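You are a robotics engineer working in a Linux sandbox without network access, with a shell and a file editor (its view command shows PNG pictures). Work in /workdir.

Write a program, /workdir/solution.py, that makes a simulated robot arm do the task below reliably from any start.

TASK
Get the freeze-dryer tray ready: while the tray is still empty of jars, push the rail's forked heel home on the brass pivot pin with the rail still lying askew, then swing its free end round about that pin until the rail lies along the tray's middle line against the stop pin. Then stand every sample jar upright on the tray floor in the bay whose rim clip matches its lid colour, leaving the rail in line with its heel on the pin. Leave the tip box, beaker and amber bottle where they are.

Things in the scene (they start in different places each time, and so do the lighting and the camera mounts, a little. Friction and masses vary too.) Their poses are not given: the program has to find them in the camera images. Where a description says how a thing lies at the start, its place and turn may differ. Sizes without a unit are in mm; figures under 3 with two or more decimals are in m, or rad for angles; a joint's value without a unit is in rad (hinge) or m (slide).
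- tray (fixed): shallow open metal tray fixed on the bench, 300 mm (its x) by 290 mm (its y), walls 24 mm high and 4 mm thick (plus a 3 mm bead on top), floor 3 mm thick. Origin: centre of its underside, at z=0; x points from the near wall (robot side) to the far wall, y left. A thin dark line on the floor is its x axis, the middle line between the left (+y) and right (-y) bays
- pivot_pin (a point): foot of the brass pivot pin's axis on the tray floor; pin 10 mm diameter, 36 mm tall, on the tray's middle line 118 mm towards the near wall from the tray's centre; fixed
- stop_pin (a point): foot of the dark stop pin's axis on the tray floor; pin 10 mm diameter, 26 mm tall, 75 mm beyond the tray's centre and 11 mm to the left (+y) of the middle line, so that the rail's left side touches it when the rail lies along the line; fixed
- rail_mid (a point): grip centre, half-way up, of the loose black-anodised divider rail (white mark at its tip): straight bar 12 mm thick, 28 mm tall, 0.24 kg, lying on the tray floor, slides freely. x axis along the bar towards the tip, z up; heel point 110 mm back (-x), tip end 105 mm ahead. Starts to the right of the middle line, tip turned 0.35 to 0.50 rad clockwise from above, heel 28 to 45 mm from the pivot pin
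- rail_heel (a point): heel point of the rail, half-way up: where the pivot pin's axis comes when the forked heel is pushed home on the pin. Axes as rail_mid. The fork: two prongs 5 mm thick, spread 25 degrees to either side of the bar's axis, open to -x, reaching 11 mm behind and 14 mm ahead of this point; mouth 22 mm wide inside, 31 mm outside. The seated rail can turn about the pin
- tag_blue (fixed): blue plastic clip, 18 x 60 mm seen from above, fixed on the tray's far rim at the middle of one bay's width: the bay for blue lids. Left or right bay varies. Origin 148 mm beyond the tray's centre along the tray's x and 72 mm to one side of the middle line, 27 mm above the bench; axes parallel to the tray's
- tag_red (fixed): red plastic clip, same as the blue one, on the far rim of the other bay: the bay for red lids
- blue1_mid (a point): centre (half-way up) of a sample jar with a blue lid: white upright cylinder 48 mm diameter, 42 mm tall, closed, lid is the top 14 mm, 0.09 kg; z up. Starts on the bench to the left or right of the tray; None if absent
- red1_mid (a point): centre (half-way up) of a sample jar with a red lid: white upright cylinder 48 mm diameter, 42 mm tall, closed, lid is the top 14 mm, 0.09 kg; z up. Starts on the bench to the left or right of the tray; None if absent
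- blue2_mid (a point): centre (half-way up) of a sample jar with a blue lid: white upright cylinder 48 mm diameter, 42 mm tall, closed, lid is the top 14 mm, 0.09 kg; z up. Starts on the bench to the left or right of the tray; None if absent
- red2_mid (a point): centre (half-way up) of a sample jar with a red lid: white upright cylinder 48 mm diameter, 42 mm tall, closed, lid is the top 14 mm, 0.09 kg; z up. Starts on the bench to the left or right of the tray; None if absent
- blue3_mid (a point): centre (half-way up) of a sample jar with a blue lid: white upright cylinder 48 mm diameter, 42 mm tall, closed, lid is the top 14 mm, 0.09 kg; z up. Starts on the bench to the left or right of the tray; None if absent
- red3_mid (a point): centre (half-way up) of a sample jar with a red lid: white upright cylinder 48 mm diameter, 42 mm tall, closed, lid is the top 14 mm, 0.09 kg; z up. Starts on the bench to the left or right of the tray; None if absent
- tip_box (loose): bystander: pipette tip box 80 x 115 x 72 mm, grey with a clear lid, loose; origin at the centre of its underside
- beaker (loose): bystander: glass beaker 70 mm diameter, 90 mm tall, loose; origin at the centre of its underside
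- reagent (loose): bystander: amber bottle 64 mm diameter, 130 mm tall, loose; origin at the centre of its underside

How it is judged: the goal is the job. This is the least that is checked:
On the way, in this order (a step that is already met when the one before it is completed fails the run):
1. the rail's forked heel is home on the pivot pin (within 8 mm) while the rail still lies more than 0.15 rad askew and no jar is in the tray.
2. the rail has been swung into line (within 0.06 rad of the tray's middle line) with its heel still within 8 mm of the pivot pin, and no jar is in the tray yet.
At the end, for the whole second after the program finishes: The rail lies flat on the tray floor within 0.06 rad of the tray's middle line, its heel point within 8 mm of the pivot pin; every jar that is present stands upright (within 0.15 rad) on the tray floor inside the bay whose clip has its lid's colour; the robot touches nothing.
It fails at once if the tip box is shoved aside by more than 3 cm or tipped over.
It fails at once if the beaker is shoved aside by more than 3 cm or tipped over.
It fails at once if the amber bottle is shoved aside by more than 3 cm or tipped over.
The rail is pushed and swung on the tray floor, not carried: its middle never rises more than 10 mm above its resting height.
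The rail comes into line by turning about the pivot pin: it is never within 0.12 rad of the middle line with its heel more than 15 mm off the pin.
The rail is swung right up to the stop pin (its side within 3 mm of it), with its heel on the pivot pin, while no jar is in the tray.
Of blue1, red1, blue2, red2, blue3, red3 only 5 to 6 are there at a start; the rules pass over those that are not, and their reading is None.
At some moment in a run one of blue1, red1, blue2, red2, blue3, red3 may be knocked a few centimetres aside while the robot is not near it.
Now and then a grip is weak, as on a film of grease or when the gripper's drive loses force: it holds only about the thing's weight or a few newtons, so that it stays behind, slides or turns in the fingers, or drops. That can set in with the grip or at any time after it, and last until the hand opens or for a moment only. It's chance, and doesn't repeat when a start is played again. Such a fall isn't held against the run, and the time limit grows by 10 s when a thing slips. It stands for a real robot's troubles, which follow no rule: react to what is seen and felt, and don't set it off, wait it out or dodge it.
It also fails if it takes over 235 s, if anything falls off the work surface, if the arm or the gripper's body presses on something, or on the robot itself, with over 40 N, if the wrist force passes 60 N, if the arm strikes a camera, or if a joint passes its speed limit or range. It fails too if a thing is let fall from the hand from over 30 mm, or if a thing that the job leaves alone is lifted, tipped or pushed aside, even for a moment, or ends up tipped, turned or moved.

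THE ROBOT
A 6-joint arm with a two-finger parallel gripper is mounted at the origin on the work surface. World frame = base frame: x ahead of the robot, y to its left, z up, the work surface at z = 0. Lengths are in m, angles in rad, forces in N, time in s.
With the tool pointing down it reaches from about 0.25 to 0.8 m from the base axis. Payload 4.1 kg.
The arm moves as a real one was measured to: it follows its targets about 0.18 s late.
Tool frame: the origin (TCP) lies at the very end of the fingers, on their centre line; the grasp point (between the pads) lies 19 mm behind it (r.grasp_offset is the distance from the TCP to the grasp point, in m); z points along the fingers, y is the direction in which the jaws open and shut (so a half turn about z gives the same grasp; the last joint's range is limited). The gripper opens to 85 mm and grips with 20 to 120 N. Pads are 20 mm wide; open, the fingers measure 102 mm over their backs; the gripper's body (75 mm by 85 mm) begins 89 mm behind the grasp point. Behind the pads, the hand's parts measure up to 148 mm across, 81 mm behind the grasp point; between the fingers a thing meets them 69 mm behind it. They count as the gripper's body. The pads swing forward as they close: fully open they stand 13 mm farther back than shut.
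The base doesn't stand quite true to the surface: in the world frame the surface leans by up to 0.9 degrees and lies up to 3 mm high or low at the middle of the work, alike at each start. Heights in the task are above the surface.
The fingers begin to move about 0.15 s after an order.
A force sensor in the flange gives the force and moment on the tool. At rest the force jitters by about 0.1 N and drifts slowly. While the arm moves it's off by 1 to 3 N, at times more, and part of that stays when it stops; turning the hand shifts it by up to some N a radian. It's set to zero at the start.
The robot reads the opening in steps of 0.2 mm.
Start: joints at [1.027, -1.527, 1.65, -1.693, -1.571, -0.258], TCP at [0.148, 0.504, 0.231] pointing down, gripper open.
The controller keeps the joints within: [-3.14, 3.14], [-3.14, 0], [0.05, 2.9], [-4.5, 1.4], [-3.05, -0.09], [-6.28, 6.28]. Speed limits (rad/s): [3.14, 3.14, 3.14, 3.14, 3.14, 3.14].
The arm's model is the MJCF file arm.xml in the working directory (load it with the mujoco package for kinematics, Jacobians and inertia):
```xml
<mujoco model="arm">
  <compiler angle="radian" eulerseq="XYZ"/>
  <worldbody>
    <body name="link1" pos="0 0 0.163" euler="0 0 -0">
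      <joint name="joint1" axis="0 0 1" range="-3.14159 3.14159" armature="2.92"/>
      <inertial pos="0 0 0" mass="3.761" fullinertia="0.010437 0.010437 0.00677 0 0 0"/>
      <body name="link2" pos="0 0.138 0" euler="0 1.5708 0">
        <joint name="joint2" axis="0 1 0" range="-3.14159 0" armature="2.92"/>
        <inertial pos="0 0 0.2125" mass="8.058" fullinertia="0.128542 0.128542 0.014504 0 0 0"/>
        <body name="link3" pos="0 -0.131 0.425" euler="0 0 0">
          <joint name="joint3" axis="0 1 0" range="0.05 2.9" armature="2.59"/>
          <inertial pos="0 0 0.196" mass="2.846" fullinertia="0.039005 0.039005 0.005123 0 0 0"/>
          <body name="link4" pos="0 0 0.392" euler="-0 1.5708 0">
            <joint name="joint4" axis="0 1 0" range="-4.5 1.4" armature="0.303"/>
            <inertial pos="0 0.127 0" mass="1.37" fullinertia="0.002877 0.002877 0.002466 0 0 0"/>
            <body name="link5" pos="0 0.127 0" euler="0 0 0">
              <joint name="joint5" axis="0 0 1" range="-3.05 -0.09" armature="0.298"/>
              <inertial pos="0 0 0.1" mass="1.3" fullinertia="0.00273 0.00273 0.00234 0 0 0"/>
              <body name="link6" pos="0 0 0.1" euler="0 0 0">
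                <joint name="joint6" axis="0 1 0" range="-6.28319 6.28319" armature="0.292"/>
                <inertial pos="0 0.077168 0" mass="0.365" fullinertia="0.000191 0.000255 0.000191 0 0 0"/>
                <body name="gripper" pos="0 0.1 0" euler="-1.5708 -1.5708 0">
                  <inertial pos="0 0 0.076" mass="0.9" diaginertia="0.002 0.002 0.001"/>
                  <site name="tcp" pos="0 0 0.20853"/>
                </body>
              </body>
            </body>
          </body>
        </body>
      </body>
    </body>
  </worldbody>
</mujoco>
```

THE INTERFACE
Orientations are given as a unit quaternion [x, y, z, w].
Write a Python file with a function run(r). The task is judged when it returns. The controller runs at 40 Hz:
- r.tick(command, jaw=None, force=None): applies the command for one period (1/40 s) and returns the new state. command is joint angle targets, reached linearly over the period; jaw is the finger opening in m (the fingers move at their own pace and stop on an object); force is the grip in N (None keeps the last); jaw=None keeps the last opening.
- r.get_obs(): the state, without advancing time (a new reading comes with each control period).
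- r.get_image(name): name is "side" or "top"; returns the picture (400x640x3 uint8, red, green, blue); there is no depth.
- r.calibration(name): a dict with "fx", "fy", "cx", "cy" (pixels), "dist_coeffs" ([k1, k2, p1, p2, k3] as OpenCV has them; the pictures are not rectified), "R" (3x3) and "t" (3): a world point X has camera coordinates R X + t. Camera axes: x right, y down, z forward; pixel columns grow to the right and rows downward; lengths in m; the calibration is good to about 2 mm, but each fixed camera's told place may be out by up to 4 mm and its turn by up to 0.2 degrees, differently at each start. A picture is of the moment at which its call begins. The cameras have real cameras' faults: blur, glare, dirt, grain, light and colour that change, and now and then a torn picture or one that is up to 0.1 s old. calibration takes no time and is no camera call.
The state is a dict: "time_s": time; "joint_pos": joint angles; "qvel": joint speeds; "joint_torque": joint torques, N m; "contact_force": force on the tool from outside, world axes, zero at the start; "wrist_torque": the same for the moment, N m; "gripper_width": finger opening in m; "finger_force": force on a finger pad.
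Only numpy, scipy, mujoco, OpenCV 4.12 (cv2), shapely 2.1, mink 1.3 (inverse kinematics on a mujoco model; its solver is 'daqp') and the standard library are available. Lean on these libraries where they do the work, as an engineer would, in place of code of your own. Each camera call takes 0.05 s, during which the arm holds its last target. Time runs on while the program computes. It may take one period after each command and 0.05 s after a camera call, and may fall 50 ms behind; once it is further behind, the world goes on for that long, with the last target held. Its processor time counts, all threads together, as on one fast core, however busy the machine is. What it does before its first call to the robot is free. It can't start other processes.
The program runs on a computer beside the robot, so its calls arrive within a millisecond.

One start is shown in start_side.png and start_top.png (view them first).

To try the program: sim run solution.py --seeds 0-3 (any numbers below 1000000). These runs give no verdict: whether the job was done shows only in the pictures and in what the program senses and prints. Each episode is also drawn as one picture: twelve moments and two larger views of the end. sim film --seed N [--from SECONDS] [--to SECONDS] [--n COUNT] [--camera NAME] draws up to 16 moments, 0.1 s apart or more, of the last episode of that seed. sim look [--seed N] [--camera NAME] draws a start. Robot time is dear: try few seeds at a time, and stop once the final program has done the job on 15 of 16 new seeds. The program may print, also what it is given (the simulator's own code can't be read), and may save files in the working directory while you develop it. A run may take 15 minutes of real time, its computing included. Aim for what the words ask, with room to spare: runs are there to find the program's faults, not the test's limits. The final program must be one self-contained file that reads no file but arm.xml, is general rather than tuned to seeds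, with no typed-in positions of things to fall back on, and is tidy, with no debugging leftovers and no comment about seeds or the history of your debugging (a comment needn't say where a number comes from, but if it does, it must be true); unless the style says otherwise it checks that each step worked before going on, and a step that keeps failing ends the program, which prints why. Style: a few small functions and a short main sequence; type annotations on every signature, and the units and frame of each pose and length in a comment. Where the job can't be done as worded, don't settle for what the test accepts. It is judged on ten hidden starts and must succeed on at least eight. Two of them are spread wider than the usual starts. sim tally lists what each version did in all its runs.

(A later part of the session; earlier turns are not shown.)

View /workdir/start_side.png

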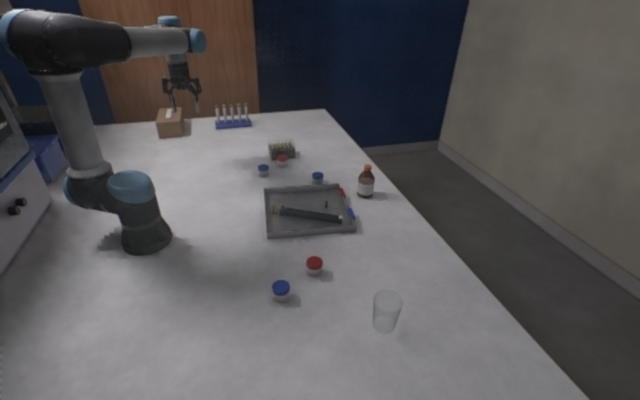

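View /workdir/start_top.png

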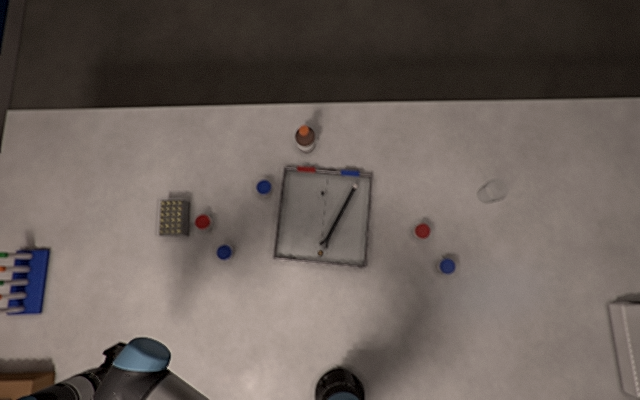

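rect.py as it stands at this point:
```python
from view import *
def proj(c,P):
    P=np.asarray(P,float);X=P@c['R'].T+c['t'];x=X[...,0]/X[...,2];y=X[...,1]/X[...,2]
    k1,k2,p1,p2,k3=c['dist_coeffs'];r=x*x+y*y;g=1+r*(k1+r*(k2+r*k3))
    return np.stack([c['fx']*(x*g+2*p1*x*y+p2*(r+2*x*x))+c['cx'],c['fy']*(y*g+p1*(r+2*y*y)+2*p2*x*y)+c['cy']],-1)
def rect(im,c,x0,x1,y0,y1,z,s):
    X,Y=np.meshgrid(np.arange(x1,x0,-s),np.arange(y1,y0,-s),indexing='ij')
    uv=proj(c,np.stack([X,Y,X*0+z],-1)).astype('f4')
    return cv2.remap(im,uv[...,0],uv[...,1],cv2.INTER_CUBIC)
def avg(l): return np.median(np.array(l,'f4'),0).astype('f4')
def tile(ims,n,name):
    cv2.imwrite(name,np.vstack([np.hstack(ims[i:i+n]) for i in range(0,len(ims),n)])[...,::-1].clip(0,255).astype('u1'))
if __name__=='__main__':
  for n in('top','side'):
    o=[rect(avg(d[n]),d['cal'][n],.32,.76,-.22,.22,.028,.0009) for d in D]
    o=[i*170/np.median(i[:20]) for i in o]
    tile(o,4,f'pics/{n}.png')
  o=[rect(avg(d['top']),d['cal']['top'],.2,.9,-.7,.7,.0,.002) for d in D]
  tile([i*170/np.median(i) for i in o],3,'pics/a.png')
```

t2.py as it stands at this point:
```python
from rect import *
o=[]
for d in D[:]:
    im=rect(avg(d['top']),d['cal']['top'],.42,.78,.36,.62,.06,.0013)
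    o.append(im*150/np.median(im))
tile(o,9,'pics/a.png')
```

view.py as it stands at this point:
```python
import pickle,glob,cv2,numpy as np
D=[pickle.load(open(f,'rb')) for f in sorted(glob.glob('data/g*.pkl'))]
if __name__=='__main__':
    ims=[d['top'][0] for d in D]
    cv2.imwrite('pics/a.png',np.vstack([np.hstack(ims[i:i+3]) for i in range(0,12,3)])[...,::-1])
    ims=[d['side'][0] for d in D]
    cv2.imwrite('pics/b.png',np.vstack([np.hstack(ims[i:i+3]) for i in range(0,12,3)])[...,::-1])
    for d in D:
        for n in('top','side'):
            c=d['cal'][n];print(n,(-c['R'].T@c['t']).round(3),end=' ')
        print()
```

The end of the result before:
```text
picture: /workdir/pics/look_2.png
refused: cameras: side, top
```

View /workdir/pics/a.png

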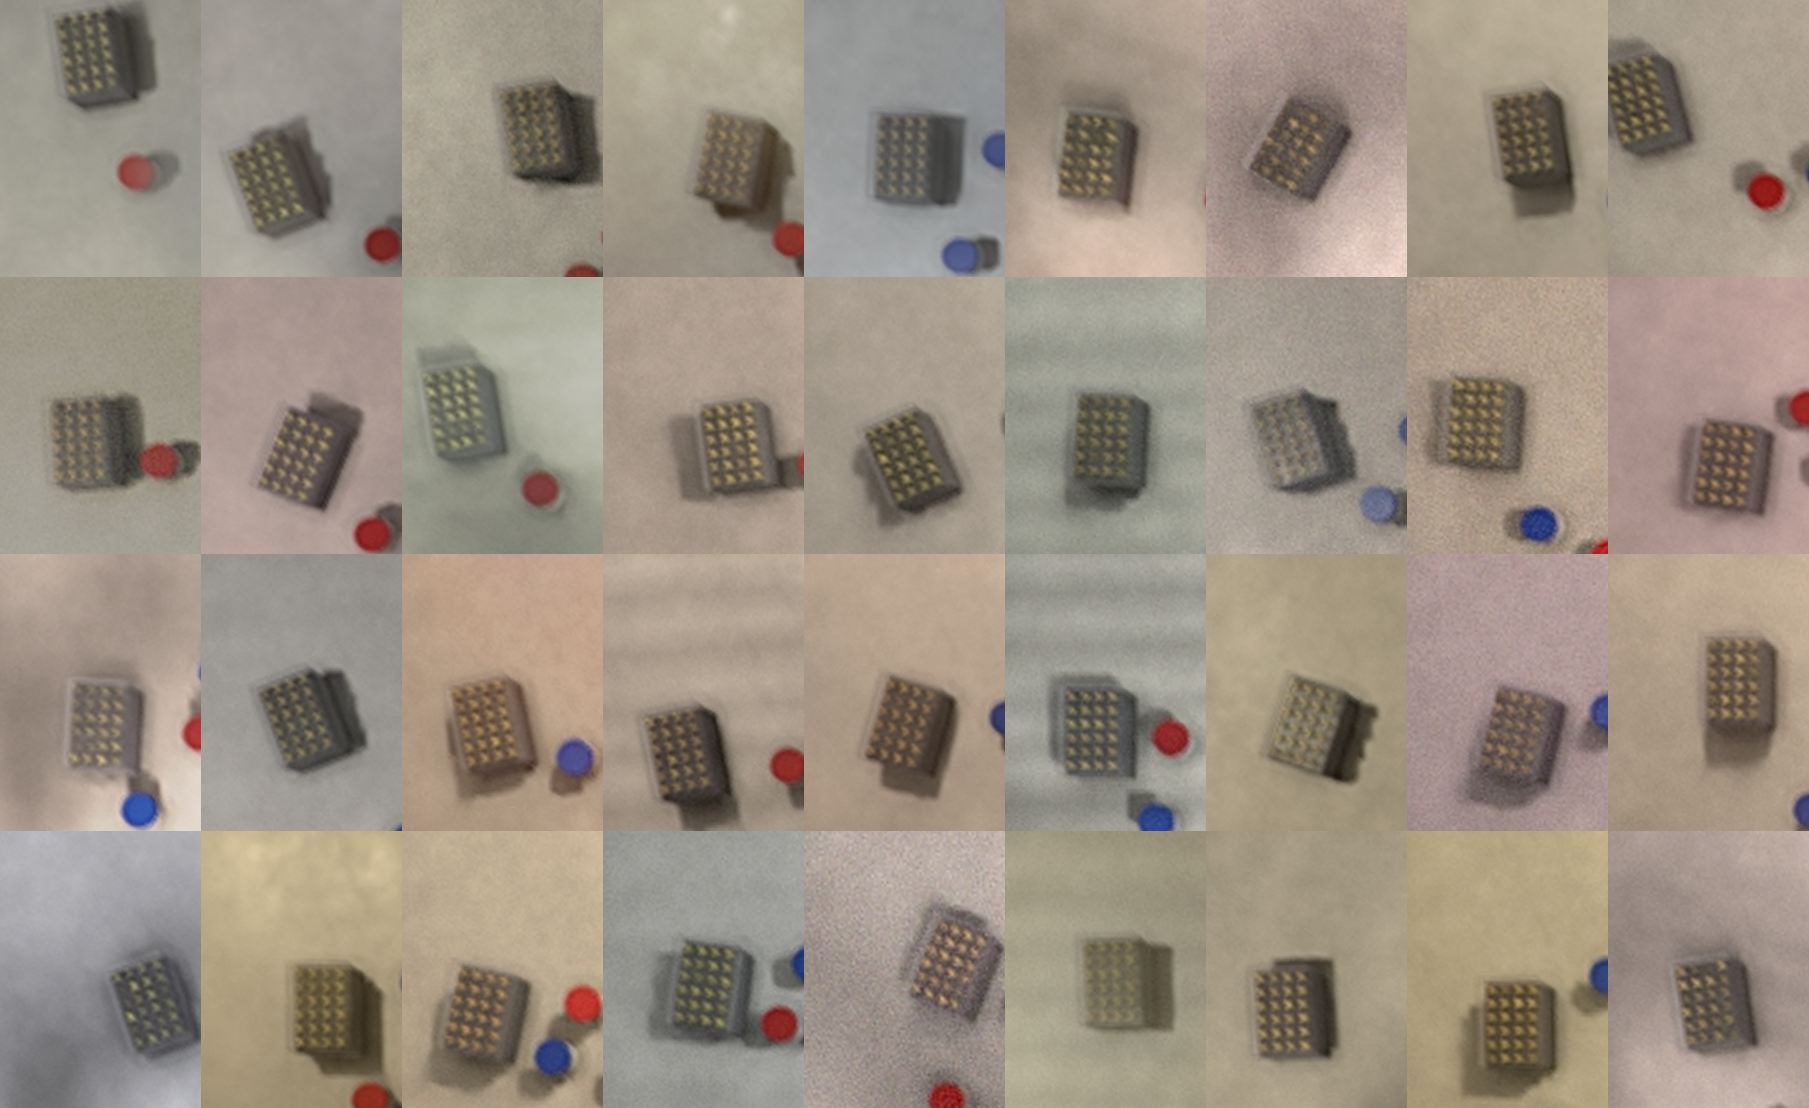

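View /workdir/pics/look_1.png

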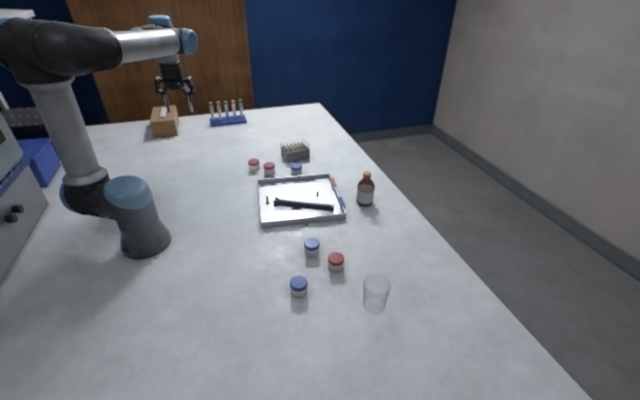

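```bash
cd /workdir; cat > p1.py <<'E'
"""Get the freeze-dryer tray ready: seat and swing the divider rail, then sort the jars into their bays.

Units are m, rad, N and s. Poses are in the tray frame unless a comment says otherwise: origin at the
centre of the tray's underside, x along the middle line to the far wall, y left, z up from the bench.
"""
from __future__ import annotations

from dataclasses import dataclass
from pathlib import Path
from typing import Any, Callable, Iterable

import cv2
import mink
import mujoco
import numpy as np
import shapely
from scipy import ndimage
from scipy.spatial.transform import Rotation
from shapely import LineString, MultiPoint, Point, affinity, box

Array = np.ndarray
Shape = shapely.Geometry  # seen from above, m

# The things (m, tray frame).
FLOOR = 0.003  # z of the tray floor
RIM = 0.027  # z of the top of the walls, and of the clips
INSIDE = box(-0.146, -0.141, 0.146, 0.141)  # the tray floor between the walls
WALLS = box(-0.151, -0.146, 0.151, 0.146) - INSIDE
CLIPS_X, CLIP_Y = 0.148, 0.072
PIVOT, STOP_PIN = np.array([-0.118, 0.0]), np.array([0.075, 0.011])
RAIL_TOP, RAIL_WIDTH = 0.031, 0.012
JAR_RADIUS, JAR_HEIGHT, LID_HEIGHT = 0.024, 0.042, 0.014
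# The rail's outline (m, rail frame: origin at the heel point, x towards the tip).
RAIL = box(0.012, -0.006, 0.215, 0.006) | LineString(
    [(-0.010, -0.013), (0.014, -0.002), (0.014, 0.002), (-0.010, 0.013)]).buffer(0.0025, cap_style="flat")
RAIL_MARK = box(0.202, -0.006, 0.215, 0.006)

CELL = 0.002  # m per cell of a plan view
COLOURS = ("red", "blue")


class Failure(Exception):
    """A step that cannot be completed."""


def heading(yaw: float) -> Array:
    """Level unit vector (x, y) at `yaw` rad from the x axis."""
    return np.array([np.cos(yaw), np.sin(yaw)])


def placed(shape: Shape, xy: Array, yaw: float) -> Shape:
    """`shape` turned by `yaw` (rad) about its origin, which is then put at `xy` (m)."""
    return affinity.translate(affinity.rotate(shape, yaw, (0, 0), use_radians=True), *xy)


def frame_at(xy: Array, yaw: float) -> mink.SE3:
    """Level frame with its origin at `xy` (m), turned by `yaw` (rad), in the frame that these are given in."""
    return mink.SE3.from_rotation_and_translation(mink.SO3.from_z_radians(yaw), np.r_[xy, 0.0])


# ---------------------------------------------------------------- seeing

class Camera:
    """A fixed camera with its latest picture; takes points (m) in the work frame."""

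    def __init__(self, r: Any, name: str) -> None:
        self.r, self.name = r, name
        told = r.calibration(name)
        self.focal, self.centre = np.array([told["fx"], told["fy"]]), np.array([told["cx"], told["cy"]])  # px
        self.lens = told["dist_coeffs"]
        self.rotation, self.shift = np.array(told["R"]), np.array(told["t"])  # work frame to camera frame
        self.maps: dict[str, Array] = {}

    def rebase(self, frame: mink.SE3) -> None:
        """Make `frame`, given in the present work frame, the work frame."""
        self.shift = self.shift + self.rotation @ frame.translation()
        self.rotation = self.rotation @ frame.rotation().as_matrix()

    def project(self, points: Array) -> Array:
        """Pixels (..., 2) of `points` (..., 3; m)."""
        seen = points @ self.rotation.T + self.shift
        x, y = seen[..., 0] / seen[..., 2], seen[..., 1] / seen[..., 2]
        k1, k2, p1, p2, k3 = self.lens
        rr = np.minimum(x * x + y * y, 1.5)
        radial = 1 + rr * (k1 + rr * (k2 + rr * k3))
        return self.centre + self.focal * np.stack([x * radial + 2 * p1 * x * y + p2 * (rr + 2 * x * x),
                                                    y * radial + 2 * p2 * x * y + p1 * (rr + 2 * y * y)], -1)

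    def snap(self, count: int) -> None:
        """Take the median of `count` pictures and turn it into feature maps that depend little on the light."""
        picture = np.median([self.r.get_image(self.name) for _ in range(count)], axis=0).astype(np.uint8)
        background = cv2.medianBlur(picture, 61).astype(np.float32) + 1
        red, green, blue = cv2.split(picture / background)
        level = (red + green + blue) / 3 + 0.15
        grey = np.log(picture.mean(axis=2, dtype=np.float32) + 10)
        self.maps = {"red": (red - green - 1.5 * np.maximum(green - blue, 0)).clip(0) / level,
                     "blue": (blue - np.maximum(red, green)).clip(0) / level,
                     "orange": np.minimum(red - green, green - blue).clip(0) / level,
                     "yellow": (red + green) / 2 - blue + 0.3 * level,
                     "dark": -grey,
                     "line": cv2.GaussianBlur(grey, (0, 0), 2.0) - cv2.GaussianBlur(grey, (0, 0), 0.7)}

    def plan(self, feature: str, grid: Array, z: float) -> Array:
        """A feature map as seen from above, on `grid` (m) at height `z` (m)."""
        pixels = self.project(np.dstack([grid, np.full(grid.shape[:2], z)])).astype(np.float32)
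        return cv2.remap(self.maps[feature], pixels, None, cv2.INTER_LINEAR, borderMode=cv2.BORDER_REPLICATE)

    def outline(self, points: Array, z: float) -> Shape:
        """What the convex body with corners `points` (n, 3; m) covers in the plan view at height `z` (m)."""
        eye = -self.rotation.T @ self.shift
        rays = points - eye
        return MultiPoint((eye + rays * (z - eye[2]) / rays[:, 2:])[:, :2]).convex_hull


def grid_over(area: Shape, cell: float = CELL) -> Array:
    """Points (rows, columns, 2; m), `cell` m apart, that cover `area`."""
    x0, y0, x1, y1 = area.bounds
    return np.dstack(np.meshgrid(np.arange(x0, x1, cell), np.arange(y0, y1, cell)))


def stencil(shape: Shape, reach: float) -> Array:
    """Slightly blurred picture of `shape`, `reach` m to each side of the origin."""
    steps = np.arange(-2 * round(reach / CELL), 2 * round(reach / CELL) + 1) * CELL / 2
    shapely.prepare(shape)
    fine = shapely.contains_xy(shape, *np.meshgrid(steps, steps)).astype(np.float32)
    return cv2.GaussianBlur(fine, (0, 0), 1.8)[::2, ::2].copy()


def response(plan: Array, shape: Shape, margin: float) -> Array:
    """For each place of its origin, the plan's mean within `shape` less its mean up to `margin` m around it."""
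    reach = np.abs(shape.bounds).max() + margin + CELL
    inner, outer = stencil(shape, reach), stencil(shape.buffer(margin) - shape, reach)
    return cv2.filter2D(plan, -1, inner / inner.sum() - outer / outer.sum())


def peak(scores: Array, grid: Array) -> tuple[float, Array]:
    """The best score and its place (m), refined between the cells of `grid`."""
    row, column = np.unravel_index(scores[1:-1, 1:-1].argmax(), np.subtract(scores.shape, 2))
    near = scores[row:row + 3, column:column + 3]
    offset = [np.clip((c - a) / max(2 * (2 * b - a - c), 1e-9), -0.5, 0.5) for a, b, c in (near[1], near[:, 1])]
    return float(near[1, 1]), grid[row + 1, column + 1] + CELL * np.array(offset)


def best_pose(scores: Callable[[float], Array], grid: Array, yaws: Array) -> tuple[float, Array, float]:
    """(score, place in m, yaw in rad) of the best cell of `scores(yaw)`, at or between the even `yaws`."""
    coarse = max(yaws, key=lambda yaw: scores(yaw).max())
    fine = coarse + (yaws[1] - yaws[0]) * np.linspace(-0.6, 0.6, 9)
    return max(((*peak(scores(yaw), grid), yaw) for yaw in fine), key=lambda found: found[0])


def find_clips(camera: Camera, area: Shape, yaws: Array, sides: Iterable[int]) -> tuple[Array, float, int]:
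    """Midpoint of the two clips (m) and the tray's yaw (rad) in the work frame, and the red bay's sign of y."""
    grid = grid_over(area)
    red, blue = (np.sqrt(camera.plan(colour, grid, RIM)) for colour in COLOURS)

    def scores(yaw: float, side: int) -> Array:
        left, right = (placed(box(-0.009, y - 0.03, 0.009, y + 0.03), np.zeros(2), yaw)
                       for y in (side * CLIP_Y, -side * CLIP_Y))
        return np.sqrt(response(red, left, 0.01).clip(0) * response(blue, right, 0.01).clip(0))

    found = [(*best_pose(lambda yaw: scores(yaw, side), grid, yaws), side) for side in sides]
    score, middle, yaw, side = max(found, key=lambda pose: pose[0])
    DBG['clips'+camera.name]=[round(f[0],2) for f in found]
    if score < 0.08:
        raise Failure(f"the {camera.name} camera does not show the tray's clips")
    return middle, yaw, side


def find_rail(top: Camera) -> tuple[Array, float]:
    """The rail's heel point (m) and yaw (rad)."""
    grid = grid_over(box(-0.17, -0.17, 0.17, 0.17))
    dark = top.plan("dark", grid, RAIL_TOP - 0.003)
    middle = np.array([0.11, 0.0])

    def scores(yaw: float) -> Array:
        bar, fork, mark = (placed(part, -middle[0] * heading(yaw), yaw)
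                           for part in (RAIL - RAIL_MARK, RAIL & box(-1, -1, 0.02, 1), RAIL_MARK))
        total = response(dark, bar, 0.005) + 0.5 * response(dark, fork, 0.005) - 0.3 * response(dark, mark, 0.005)
        return total * (np.abs(grid) < (0.06, 0.11)).all(axis=2)

    score, centre, yaw = best_pose(scores, grid, np.arange(-0.8, 0.2, 0.04))
    DBG['rail']=round(score,2)
    if score < 0.05:
        raise Failure("the rail is not to be seen in the tray")
    return centre - middle[0] * heading(yaw), yaw


@dataclass
class Obstacle:
    shape: Shape
    top: float  # z, m


def find_bystanders(top: Camera, side: Camera) -> list[Obstacle]:
    """The tip box, the amber bottle and the beaker."""
    grid = grid_over(BENCH)
    off_tray = (np.abs(grid) > 0.17).any(axis=2)
    origin = Point(0, 0)

    yellow = top.plan("yellow", grid, 0.06)
    tips = MultiPoint([(0.018 * i, 0.018 * j) for i in np.arange(-2.5, 3) for j in np.arange(-1.5, 2)]).buffer(0.004)
    s1, box_xy, box_yaw = best_pose(lambda yaw: response(yellow, placed(tips, np.zeros(2), yaw), 0.005) * off_tray,
                                   grid, np.arange(-np.pi / 2, np.pi / 2, 0.1))

    s2, bottle_xy = peak(response(top.plan("orange", grid, 0.122), origin.buffer(0.015), 0.01) * off_tray, grid)

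    # Glass shows only as faint lines along its rim and foot, so the surroundings of strong lines do not count.
    ring = stencil(origin.buffer(0.037) - origin.buffer(0.032), 0.04)
    glass = 0
    for camera in (top, side):
        line = camera.maps["line"]
        calm = ndimage.maximum_filter(np.abs(line), 5) < 0.09
        camera.maps["faint"] = (line.clip(-0.02, 0.02) * calm).astype(np.float32)
        rings = sum(cv2.filter2D(camera.plan("faint", grid, z), -1, ring / ring.sum()) for z in (0.003, 0.09))
        glass = glass + ndimage.maximum_filter(rings, 5)
    s3, beaker_xy = peak(cv2.GaussianBlur(glass, (0, 0), 1.5) * off_tray, grid)
    g2=glass*off_tray*(np.linalg.norm(grid-beaker_xy,axis=2)>.05)
    DBG['by']=np.round([s1,s2,s3,g2.max()],3)
    return [Obstacle(placed(box(-0.0575, -0.04, 0.0575, 0.04), box_xy, box_yaw), 0.072),
            Obstacle(Point(bottle_xy).buffer(0.032), 0.13), Obstacle(Point(beaker_xy).buffer(0.035), 0.09)]
DBG={}
BENCH=box(-0.32,-0.7,0.34,0.7)
E
cat > off.py <<'E'
import sys,time,importlib
from rect import *
S=importlib.import_module(sys.argv[1]); from shapely import box,Point; import shapely
class R:
    def __init__(s,d): s.d=d;s.i=0
    def calibration(s,n): return s.d['cal'][n]
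    def get_image(s,n): s.i+=1; return s.d[n][s.i%len(s.d[n])]
def setup(d):
    r=R(d);top,side=S.Camera(r,'top'),S.Camera(r,'side');top.snap(5);side.snap(5)
    m,yaw,sd=S.find_clips(top,box(.45,-.35,.9,.35),np.arange(-.6,.61,.06),(1,-1))
    f=S.frame_at(m-.148*S.heading(yaw),yaw)
    for c in(top,side):c.rebase(f)
    m2,y2,_=S.find_clips(side,Point(.148,0).buffer(.13),np.array([-.02,.02]),(sd,))
    side.centre+=side.project(np.r_[m2,.027])-side.project(np.r_[.148,0,.027])
    return top,side,f,yaw,m2
def draw(im,c,sh,z,col,k=1,o=(0,0)):
    for g in getattr(sh,'geoms',[sh]):
        p=np.array(g.exterior.coords);uv=(c.project(np.c_[p,np.full(len(p),z)])-o+.5)*k-.5
        cv2.polylines(im,[(uv*16).astype('i4')],True,col,1,cv2.LINE_AA,4)
if __name__=='__main__':
  A=[];B=[]
  for i,d in enumerate(D):
    t=time.process_time();top,side,f,yaw,m2=setup(d);t1=time.process_time()
    h,ry=S.find_rail(top);t2=time.process_time();by=S.find_bystanders(top,side);t3=time.process_time()
    print(i,f.translation()[:2].round(3),round(yaw,2),(1000*(m2-[.148,0])).round(),'heel',(1000*(h-S.PIVOT)).round(),round(ry,2),getattr(S,'DBG',''),np.round([t1-t,t2-t1,t3-t2],1))
    im=avg(d['top']);im=(im*150/np.median(im[150:300])).clip(0,255).astype('u1')
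    o=(top.project(np.zeros(3))-55).astype(int);z=cv2.resize(im[o[1]:o[1]+110,o[0]:o[0]+110],None,fx=3,fy=3,interpolation=cv2.INTER_CUBIC)
    draw(z,top,S.placed(S.RAIL,h,ry),.031,(0,255,0),3,o);draw(z,top,Point(S.PIVOT).buffer(.005),.036,(0,255,255),3,o);B.append(z)
    for b in by: draw(im,top,b.shape,b.top,(0,255,0))
    A.append(im[90:310,120:540])
  tile(A,4,'pics/a.png');tile(B,6,'pics/b.png')
E
python3 off.py p1
```

View /workdir/pics/a.png

View /workdir/pics/b.png

```text
0 [0.564 0.044] -0.14 [-6. -5.] heel [ 26. -12.] -0.37 {'clipstop': [0.45, 0.1], 'clipsside': [0.24], 'rail': 0.62, 'by': array([0.067, 0.195, 0.011, 0.011])} [0.9 0.6 0.8]
1 [0.542 0.083] 0.13 [ -2. -19.] heel [ 36. -19.] -0.48 {'clipstop': [0.52, 0.11], 'clipsside': [0.22], 'rail': 0.6, 'by': array([0.068, 0.15 , 0.012, 0.011])} [0.9 0.5 0.8]
2 [0.539 0.098] -0.11 [-3. -1.] heel [ 35. -18.] -0.35 {'clipstop': [0.57, 0.16], 'clipsside': [0.17], 'rail': 0.85, 'by': array([0.053, 0.179, 0.012, 0.012])} [0.9 0.6 0.7]
3 [0.55  0.061] 0.02 [ -5. -12.] heel [ 31. -13.] -0.45 {'clipstop': [0.47, 0.09], 'clipsside': [0.13], 'rail': 0.69, 'by': array([0.047, 0.191, 0.011, 0.009])} [0.9 0.6 0.8]
4 [0.553 0.056] -0.06 [-0. -0.] heel [38. -8.] -0.45 {'clipstop': [0.23, 0.51], 'clipsside': [0.22], 'rail': 0.72, 'by': array([0.058, 0.138, 0.011, 0.009])} [0.9 0.6 0.7]
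5 [0.536 0.033] -0.12 [-2. -5.] heel [36. -8.] -0.35 {'clipstop': [0.5, 0.14], 'clipsside': [0.25], 'rail': 0.68, 'by': array([0.064, 0.175, 0.015, 0.015])} [0.9 0.6 0.8]
6 [ 0.541 -0.009] -0.02 [1. 1.] heel [37. -7.] -0.5 {'clipstop': [0.11, 0.54], 'clipsside': [0.24], 'rail': 0.88, 'by': array([0.062, 0.185, 0.013, 0.013])} [1.  0.6 0.8]
7 [0.518 0.12 ] -0.07 [-5. -4.] heel [ 31. -16.] -0.35 {'clipstop': [0.46, 0.31], 'clipsside': [0.2], 'rail': 0.67, 'by': array([0.056, 0.143, 0.018, 0.01 ])} [0.9 0.6 0.8]
8 [0.533 0.115] 0.08 [ -7. -13.] heel [ 28. -10.] -0.47 {'clipstop': [0.11, 0.53], 'clipsside': [0.2], 'rail': 0.82, 'by': array([0.092, 0.168, 0.012, 0.011])} [0.9 0.5 0.7]
9 [ 0.555 -0.015] 0.08 [-10.  -1.] heel [35. -8.] -0.45 {'clipstop': [0.14, 0.48], 'clipsside': [0.22], 'rail': 0.7, 'by': array([0.053, 0.144, 0.02 , 0.015])} [0.9 0.5 0.7]
10 [ 0.555 -0.057] -0.09 [-3.  7.] heel [35. -7.] -0.49 {'clipstop': [0.53, 0.08], 'clipsside': [0.24], 'rail': 0.74, 'by': array([0.084, 0.164, 0.013, 0.011])} [0.9 0.6 0.8]
11 [ 0.558 -0.052] -0.13 [4. 3.] heel [ 30. -20.] -0.41 {'clipstop': [0.09, 0.42], 'clipsside': [0.25], 'rail': 0.36, 'by': array([0.066, 0.083, 0.011, 0.01 ])} [1.  0.6 0.8]
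12 [ 0.562 -0.053] -0.09 [-6.  2.] heel [ 29. -13.] -0.43 {'clipstop': [0.53, 0.09], 'clipsside': [0.24], 'rail': 0.59, 'by': array([0.098, 0.179, 0.015, 0.012])} [0.9 0.6 0.8]
13 [ 0.541 -0.077] -0.11 [-4. -5.] heel [ 31. -17.] -0.45 {'clipstop': [0.26, 0.39], 'clipsside': [0.25], 'rail': 0.56, 'by': array([0.079, 0.158, 0.01 , 0.01 ])} [0.9 0.6 0.7]
14 [0.561 0.009] 0.11 [ -4. -11.] heel [ 32. -13.] -0.48 {'clipstop': [0.07, 0.42], 'clipsside': [0.19], 'rail': 0.49, 'by': array([0.066, 0.142, 0.011, 0.011])} [0.9 0.6 0.8]
15 [0.568 0.075] -0.07 [-7. -7.] heel [ 30. -12.] -0.42 {'clipstop': [0.54, 0.11], 'clipsside': [0.18], 'rail': 0.61, 'by': array([0.033, 0.19 , 0.011, 0.01 ])} [1.  0.6 0.8]
16 [ 0.559 -0.062] -0.04 [-0.  0.] heel [35. -5.] -0.42 {'clipstop': [0.52, 0.2], 'clipsside': [0.27], 'rail': 0.63, 'by': array([0.079, 0.114, 0.012, 0.011])} [0.9 0.6 0.7]
17 [ 0.565 -0.06 ] -0.11 [-2. -3.] heel [33. -8.] -0.45 {'clipstop': [0.08, 0.5], 'clipsside': [0.25], 'rail': 0.52, 'by': array([0.082, 0.161, 0.011, 0.012])} [0.9 0.6 0.8]
18 [0.522 0.134] -0.11 [-1.  1.] heel [37. -7.] -0.39 {'clipstop': [0.11, 0.51], 'clipsside': [0.2], 'rail': 0.65, 'by': array([0.062, 0.161, 0.021, 0.014])} [1.  0.6 0.8]
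19 [0.559 0.048] -0.04 [ 2. -6.] heel [ 37. -10.] -0.41 {'clipstop': [0.08, 0.56], 'clipsside': [0.2], 'rail': 0.89, 'by': array([0.066, 0.156, 0.022, 0.011])} [1.  0.6 0.8]
20 [0.568 0.024] -0.11 [-10.  -5.] heel [ 26. -17.] -0.42 {'clipstop': [0.31, 0.08], 'clipsside': [0.22], 'rail': 0.4, 'by': array([0.067, 0.09 , 0.017, 0.011])} [0.9 0.6 0.8]
21 [0.551 0.074] 0.04 [-3. -4.] heel [ 32. -22.] -0.43 {'clipstop': [0.08, 0.48], 'clipsside': [0.18], 'rail': 0.33, 'by': array([0.065, 0.215, 0.015, 0.012])} [0.9 0.6 0.8]
22 [0.534 0.093] -0.12 [-10. -16.] heel [ 26. -12.] -0.46 {'clipstop': [0.08, 0.39], 'clipsside': [0.19], 'rail': 0.48, 'by': array([0.06 , 0.134, 0.011, 0.01 ])} [0.9 0.6 0.8]
23 [0.534 0.094] 0.01 [ -6. -10.] heel [ 26. -21.] -0.39 {'clipstop': [0.13, 0.51], 'clipsside': [0.2], 'rail': 0.66, 'by': array([0.103, 0.163, 0.012, 0.012])} [0.9 0.6 0.8]
24 [ 0.542 -0.068] 0.01 [  0. -16.] heel [ 27. -10.] -0.5 {'clipstop': [0.6, 0.07], 'clipsside': [0.16], 'rail': 1.01, 'by': array([0.041, 0.213, 0.013, 0.008])} [1.  0.6 0.8]
25 [0.548 0.025] -0.03 [6. 2.] heel [ 36. -18.] -0.42 {'clipstop': [0.42, 0.09], 'clipsside': [0.21], 'rail': 0.61, 'by': array([0.061, 0.113, 0.012, 0.013])} [1.  0.6 0.8]
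26 [ 0.545 -0.129] -0.04 [-10.  -2.] heel [ 34. -16.] -0.39 {'clipstop': [0.47, 0.11], 'clipsside': [0.25], 'rail': 0.66, 'by': array([0.065, 0.132, 0.011, 0.01 ])} [1.  0.6 0.8]
27 [0.535 0.009] 0.06 [ 2. -4.] heel [ 33. -19.] -0.42 {'clipstop': [0.08, 0.55], 'clipsside': [0.23], 'rail': 0.75, 'by': array([0.074, 0.194, 0.015, 0.013])} [0.9 0.6 0.8]
28 [ 0.546 -0.086] -0.06 [-2. -0.] heel [ 37. -14.] -0.37 {'clipstop': [0.56, 0.11], 'clipsside': [0.1], 'rail': 0.68, 'by': array([0.051, 0.166, 0.02 , 0.014])} [0.9 0.6 0.7]
29 [ 0.532 -0.08 ] -0.11 [-1. -6.] heel [24. -3.] -0.48 {'clipstop': [0.44, 0.26], 'clipsside': [0.24], 'rail': 0.75, 'by': array([0.08 , 0.129, 0.021, 0.012])} [0.9 0.6 0.8]
30 [0.537 0.099] 0.03 [ 0. -7.] heel [ 32. -13.] -0.42 {'clipstop': [0.11, 0.56], 'clipsside': [0.2], 'rail': 0.69, 'by': array([0.102, 0.19 , 0.012, 0.012])} [0.9 0.6 0.8]
31 [0.556 0.079] 0.01 [-15.  -8.] heel [ 29. -11.] -0.48 {'clipstop': [0.5, 0.11], 'clipsside': [0.19], 'rail': 0.61, 'by': array([0.095, 0.13 , 0.012, 0.012])} [0.9 0.6 0.8]
32 [ 0.541 -0.076] -0.04 [ 3. -2.] heel [ 36. -17.] -0.43 {'clipstop': [0.32, 0.52], 'clipsside': [0.23], 'rail': 0.63, 'by': array([0.035, 0.199, 0.01 , 0.009])} [0.9 0.6 0.8]
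33 [ 0.546 -0.021] -0.06 [-4. -5.] heel [ 28. -21.] -0.39 {'clipstop': [0.54, 0.41], 'clipsside': [0.19], 'rail': 0.76, 'by': array([0.08 , 0.153, 0.019, 0.017])} [0.9 0.6 0.8]
34 [ 0.541 -0.013] 0.05 [ 2. -2.] heel [29. -7.] -0.37 {'clipstop': [0.11, 0.51], 'clipsside': [0.23], 'rail': 0.87, 'by': array([0.073, 0.155, 0.013, 0.013])} [0.9 0.6 0.7]
35 [0.561 0.045] 0.13 [-10. -13.] heel [ 32. -22.] -0.5 {'clipstop': [0.1, 0.52], 'clipsside': [0.2], 'rail': 0.73, 'by': array([0.071, 0.144, 0.017, 0.014])} [0.9 0.6 0.8]
```

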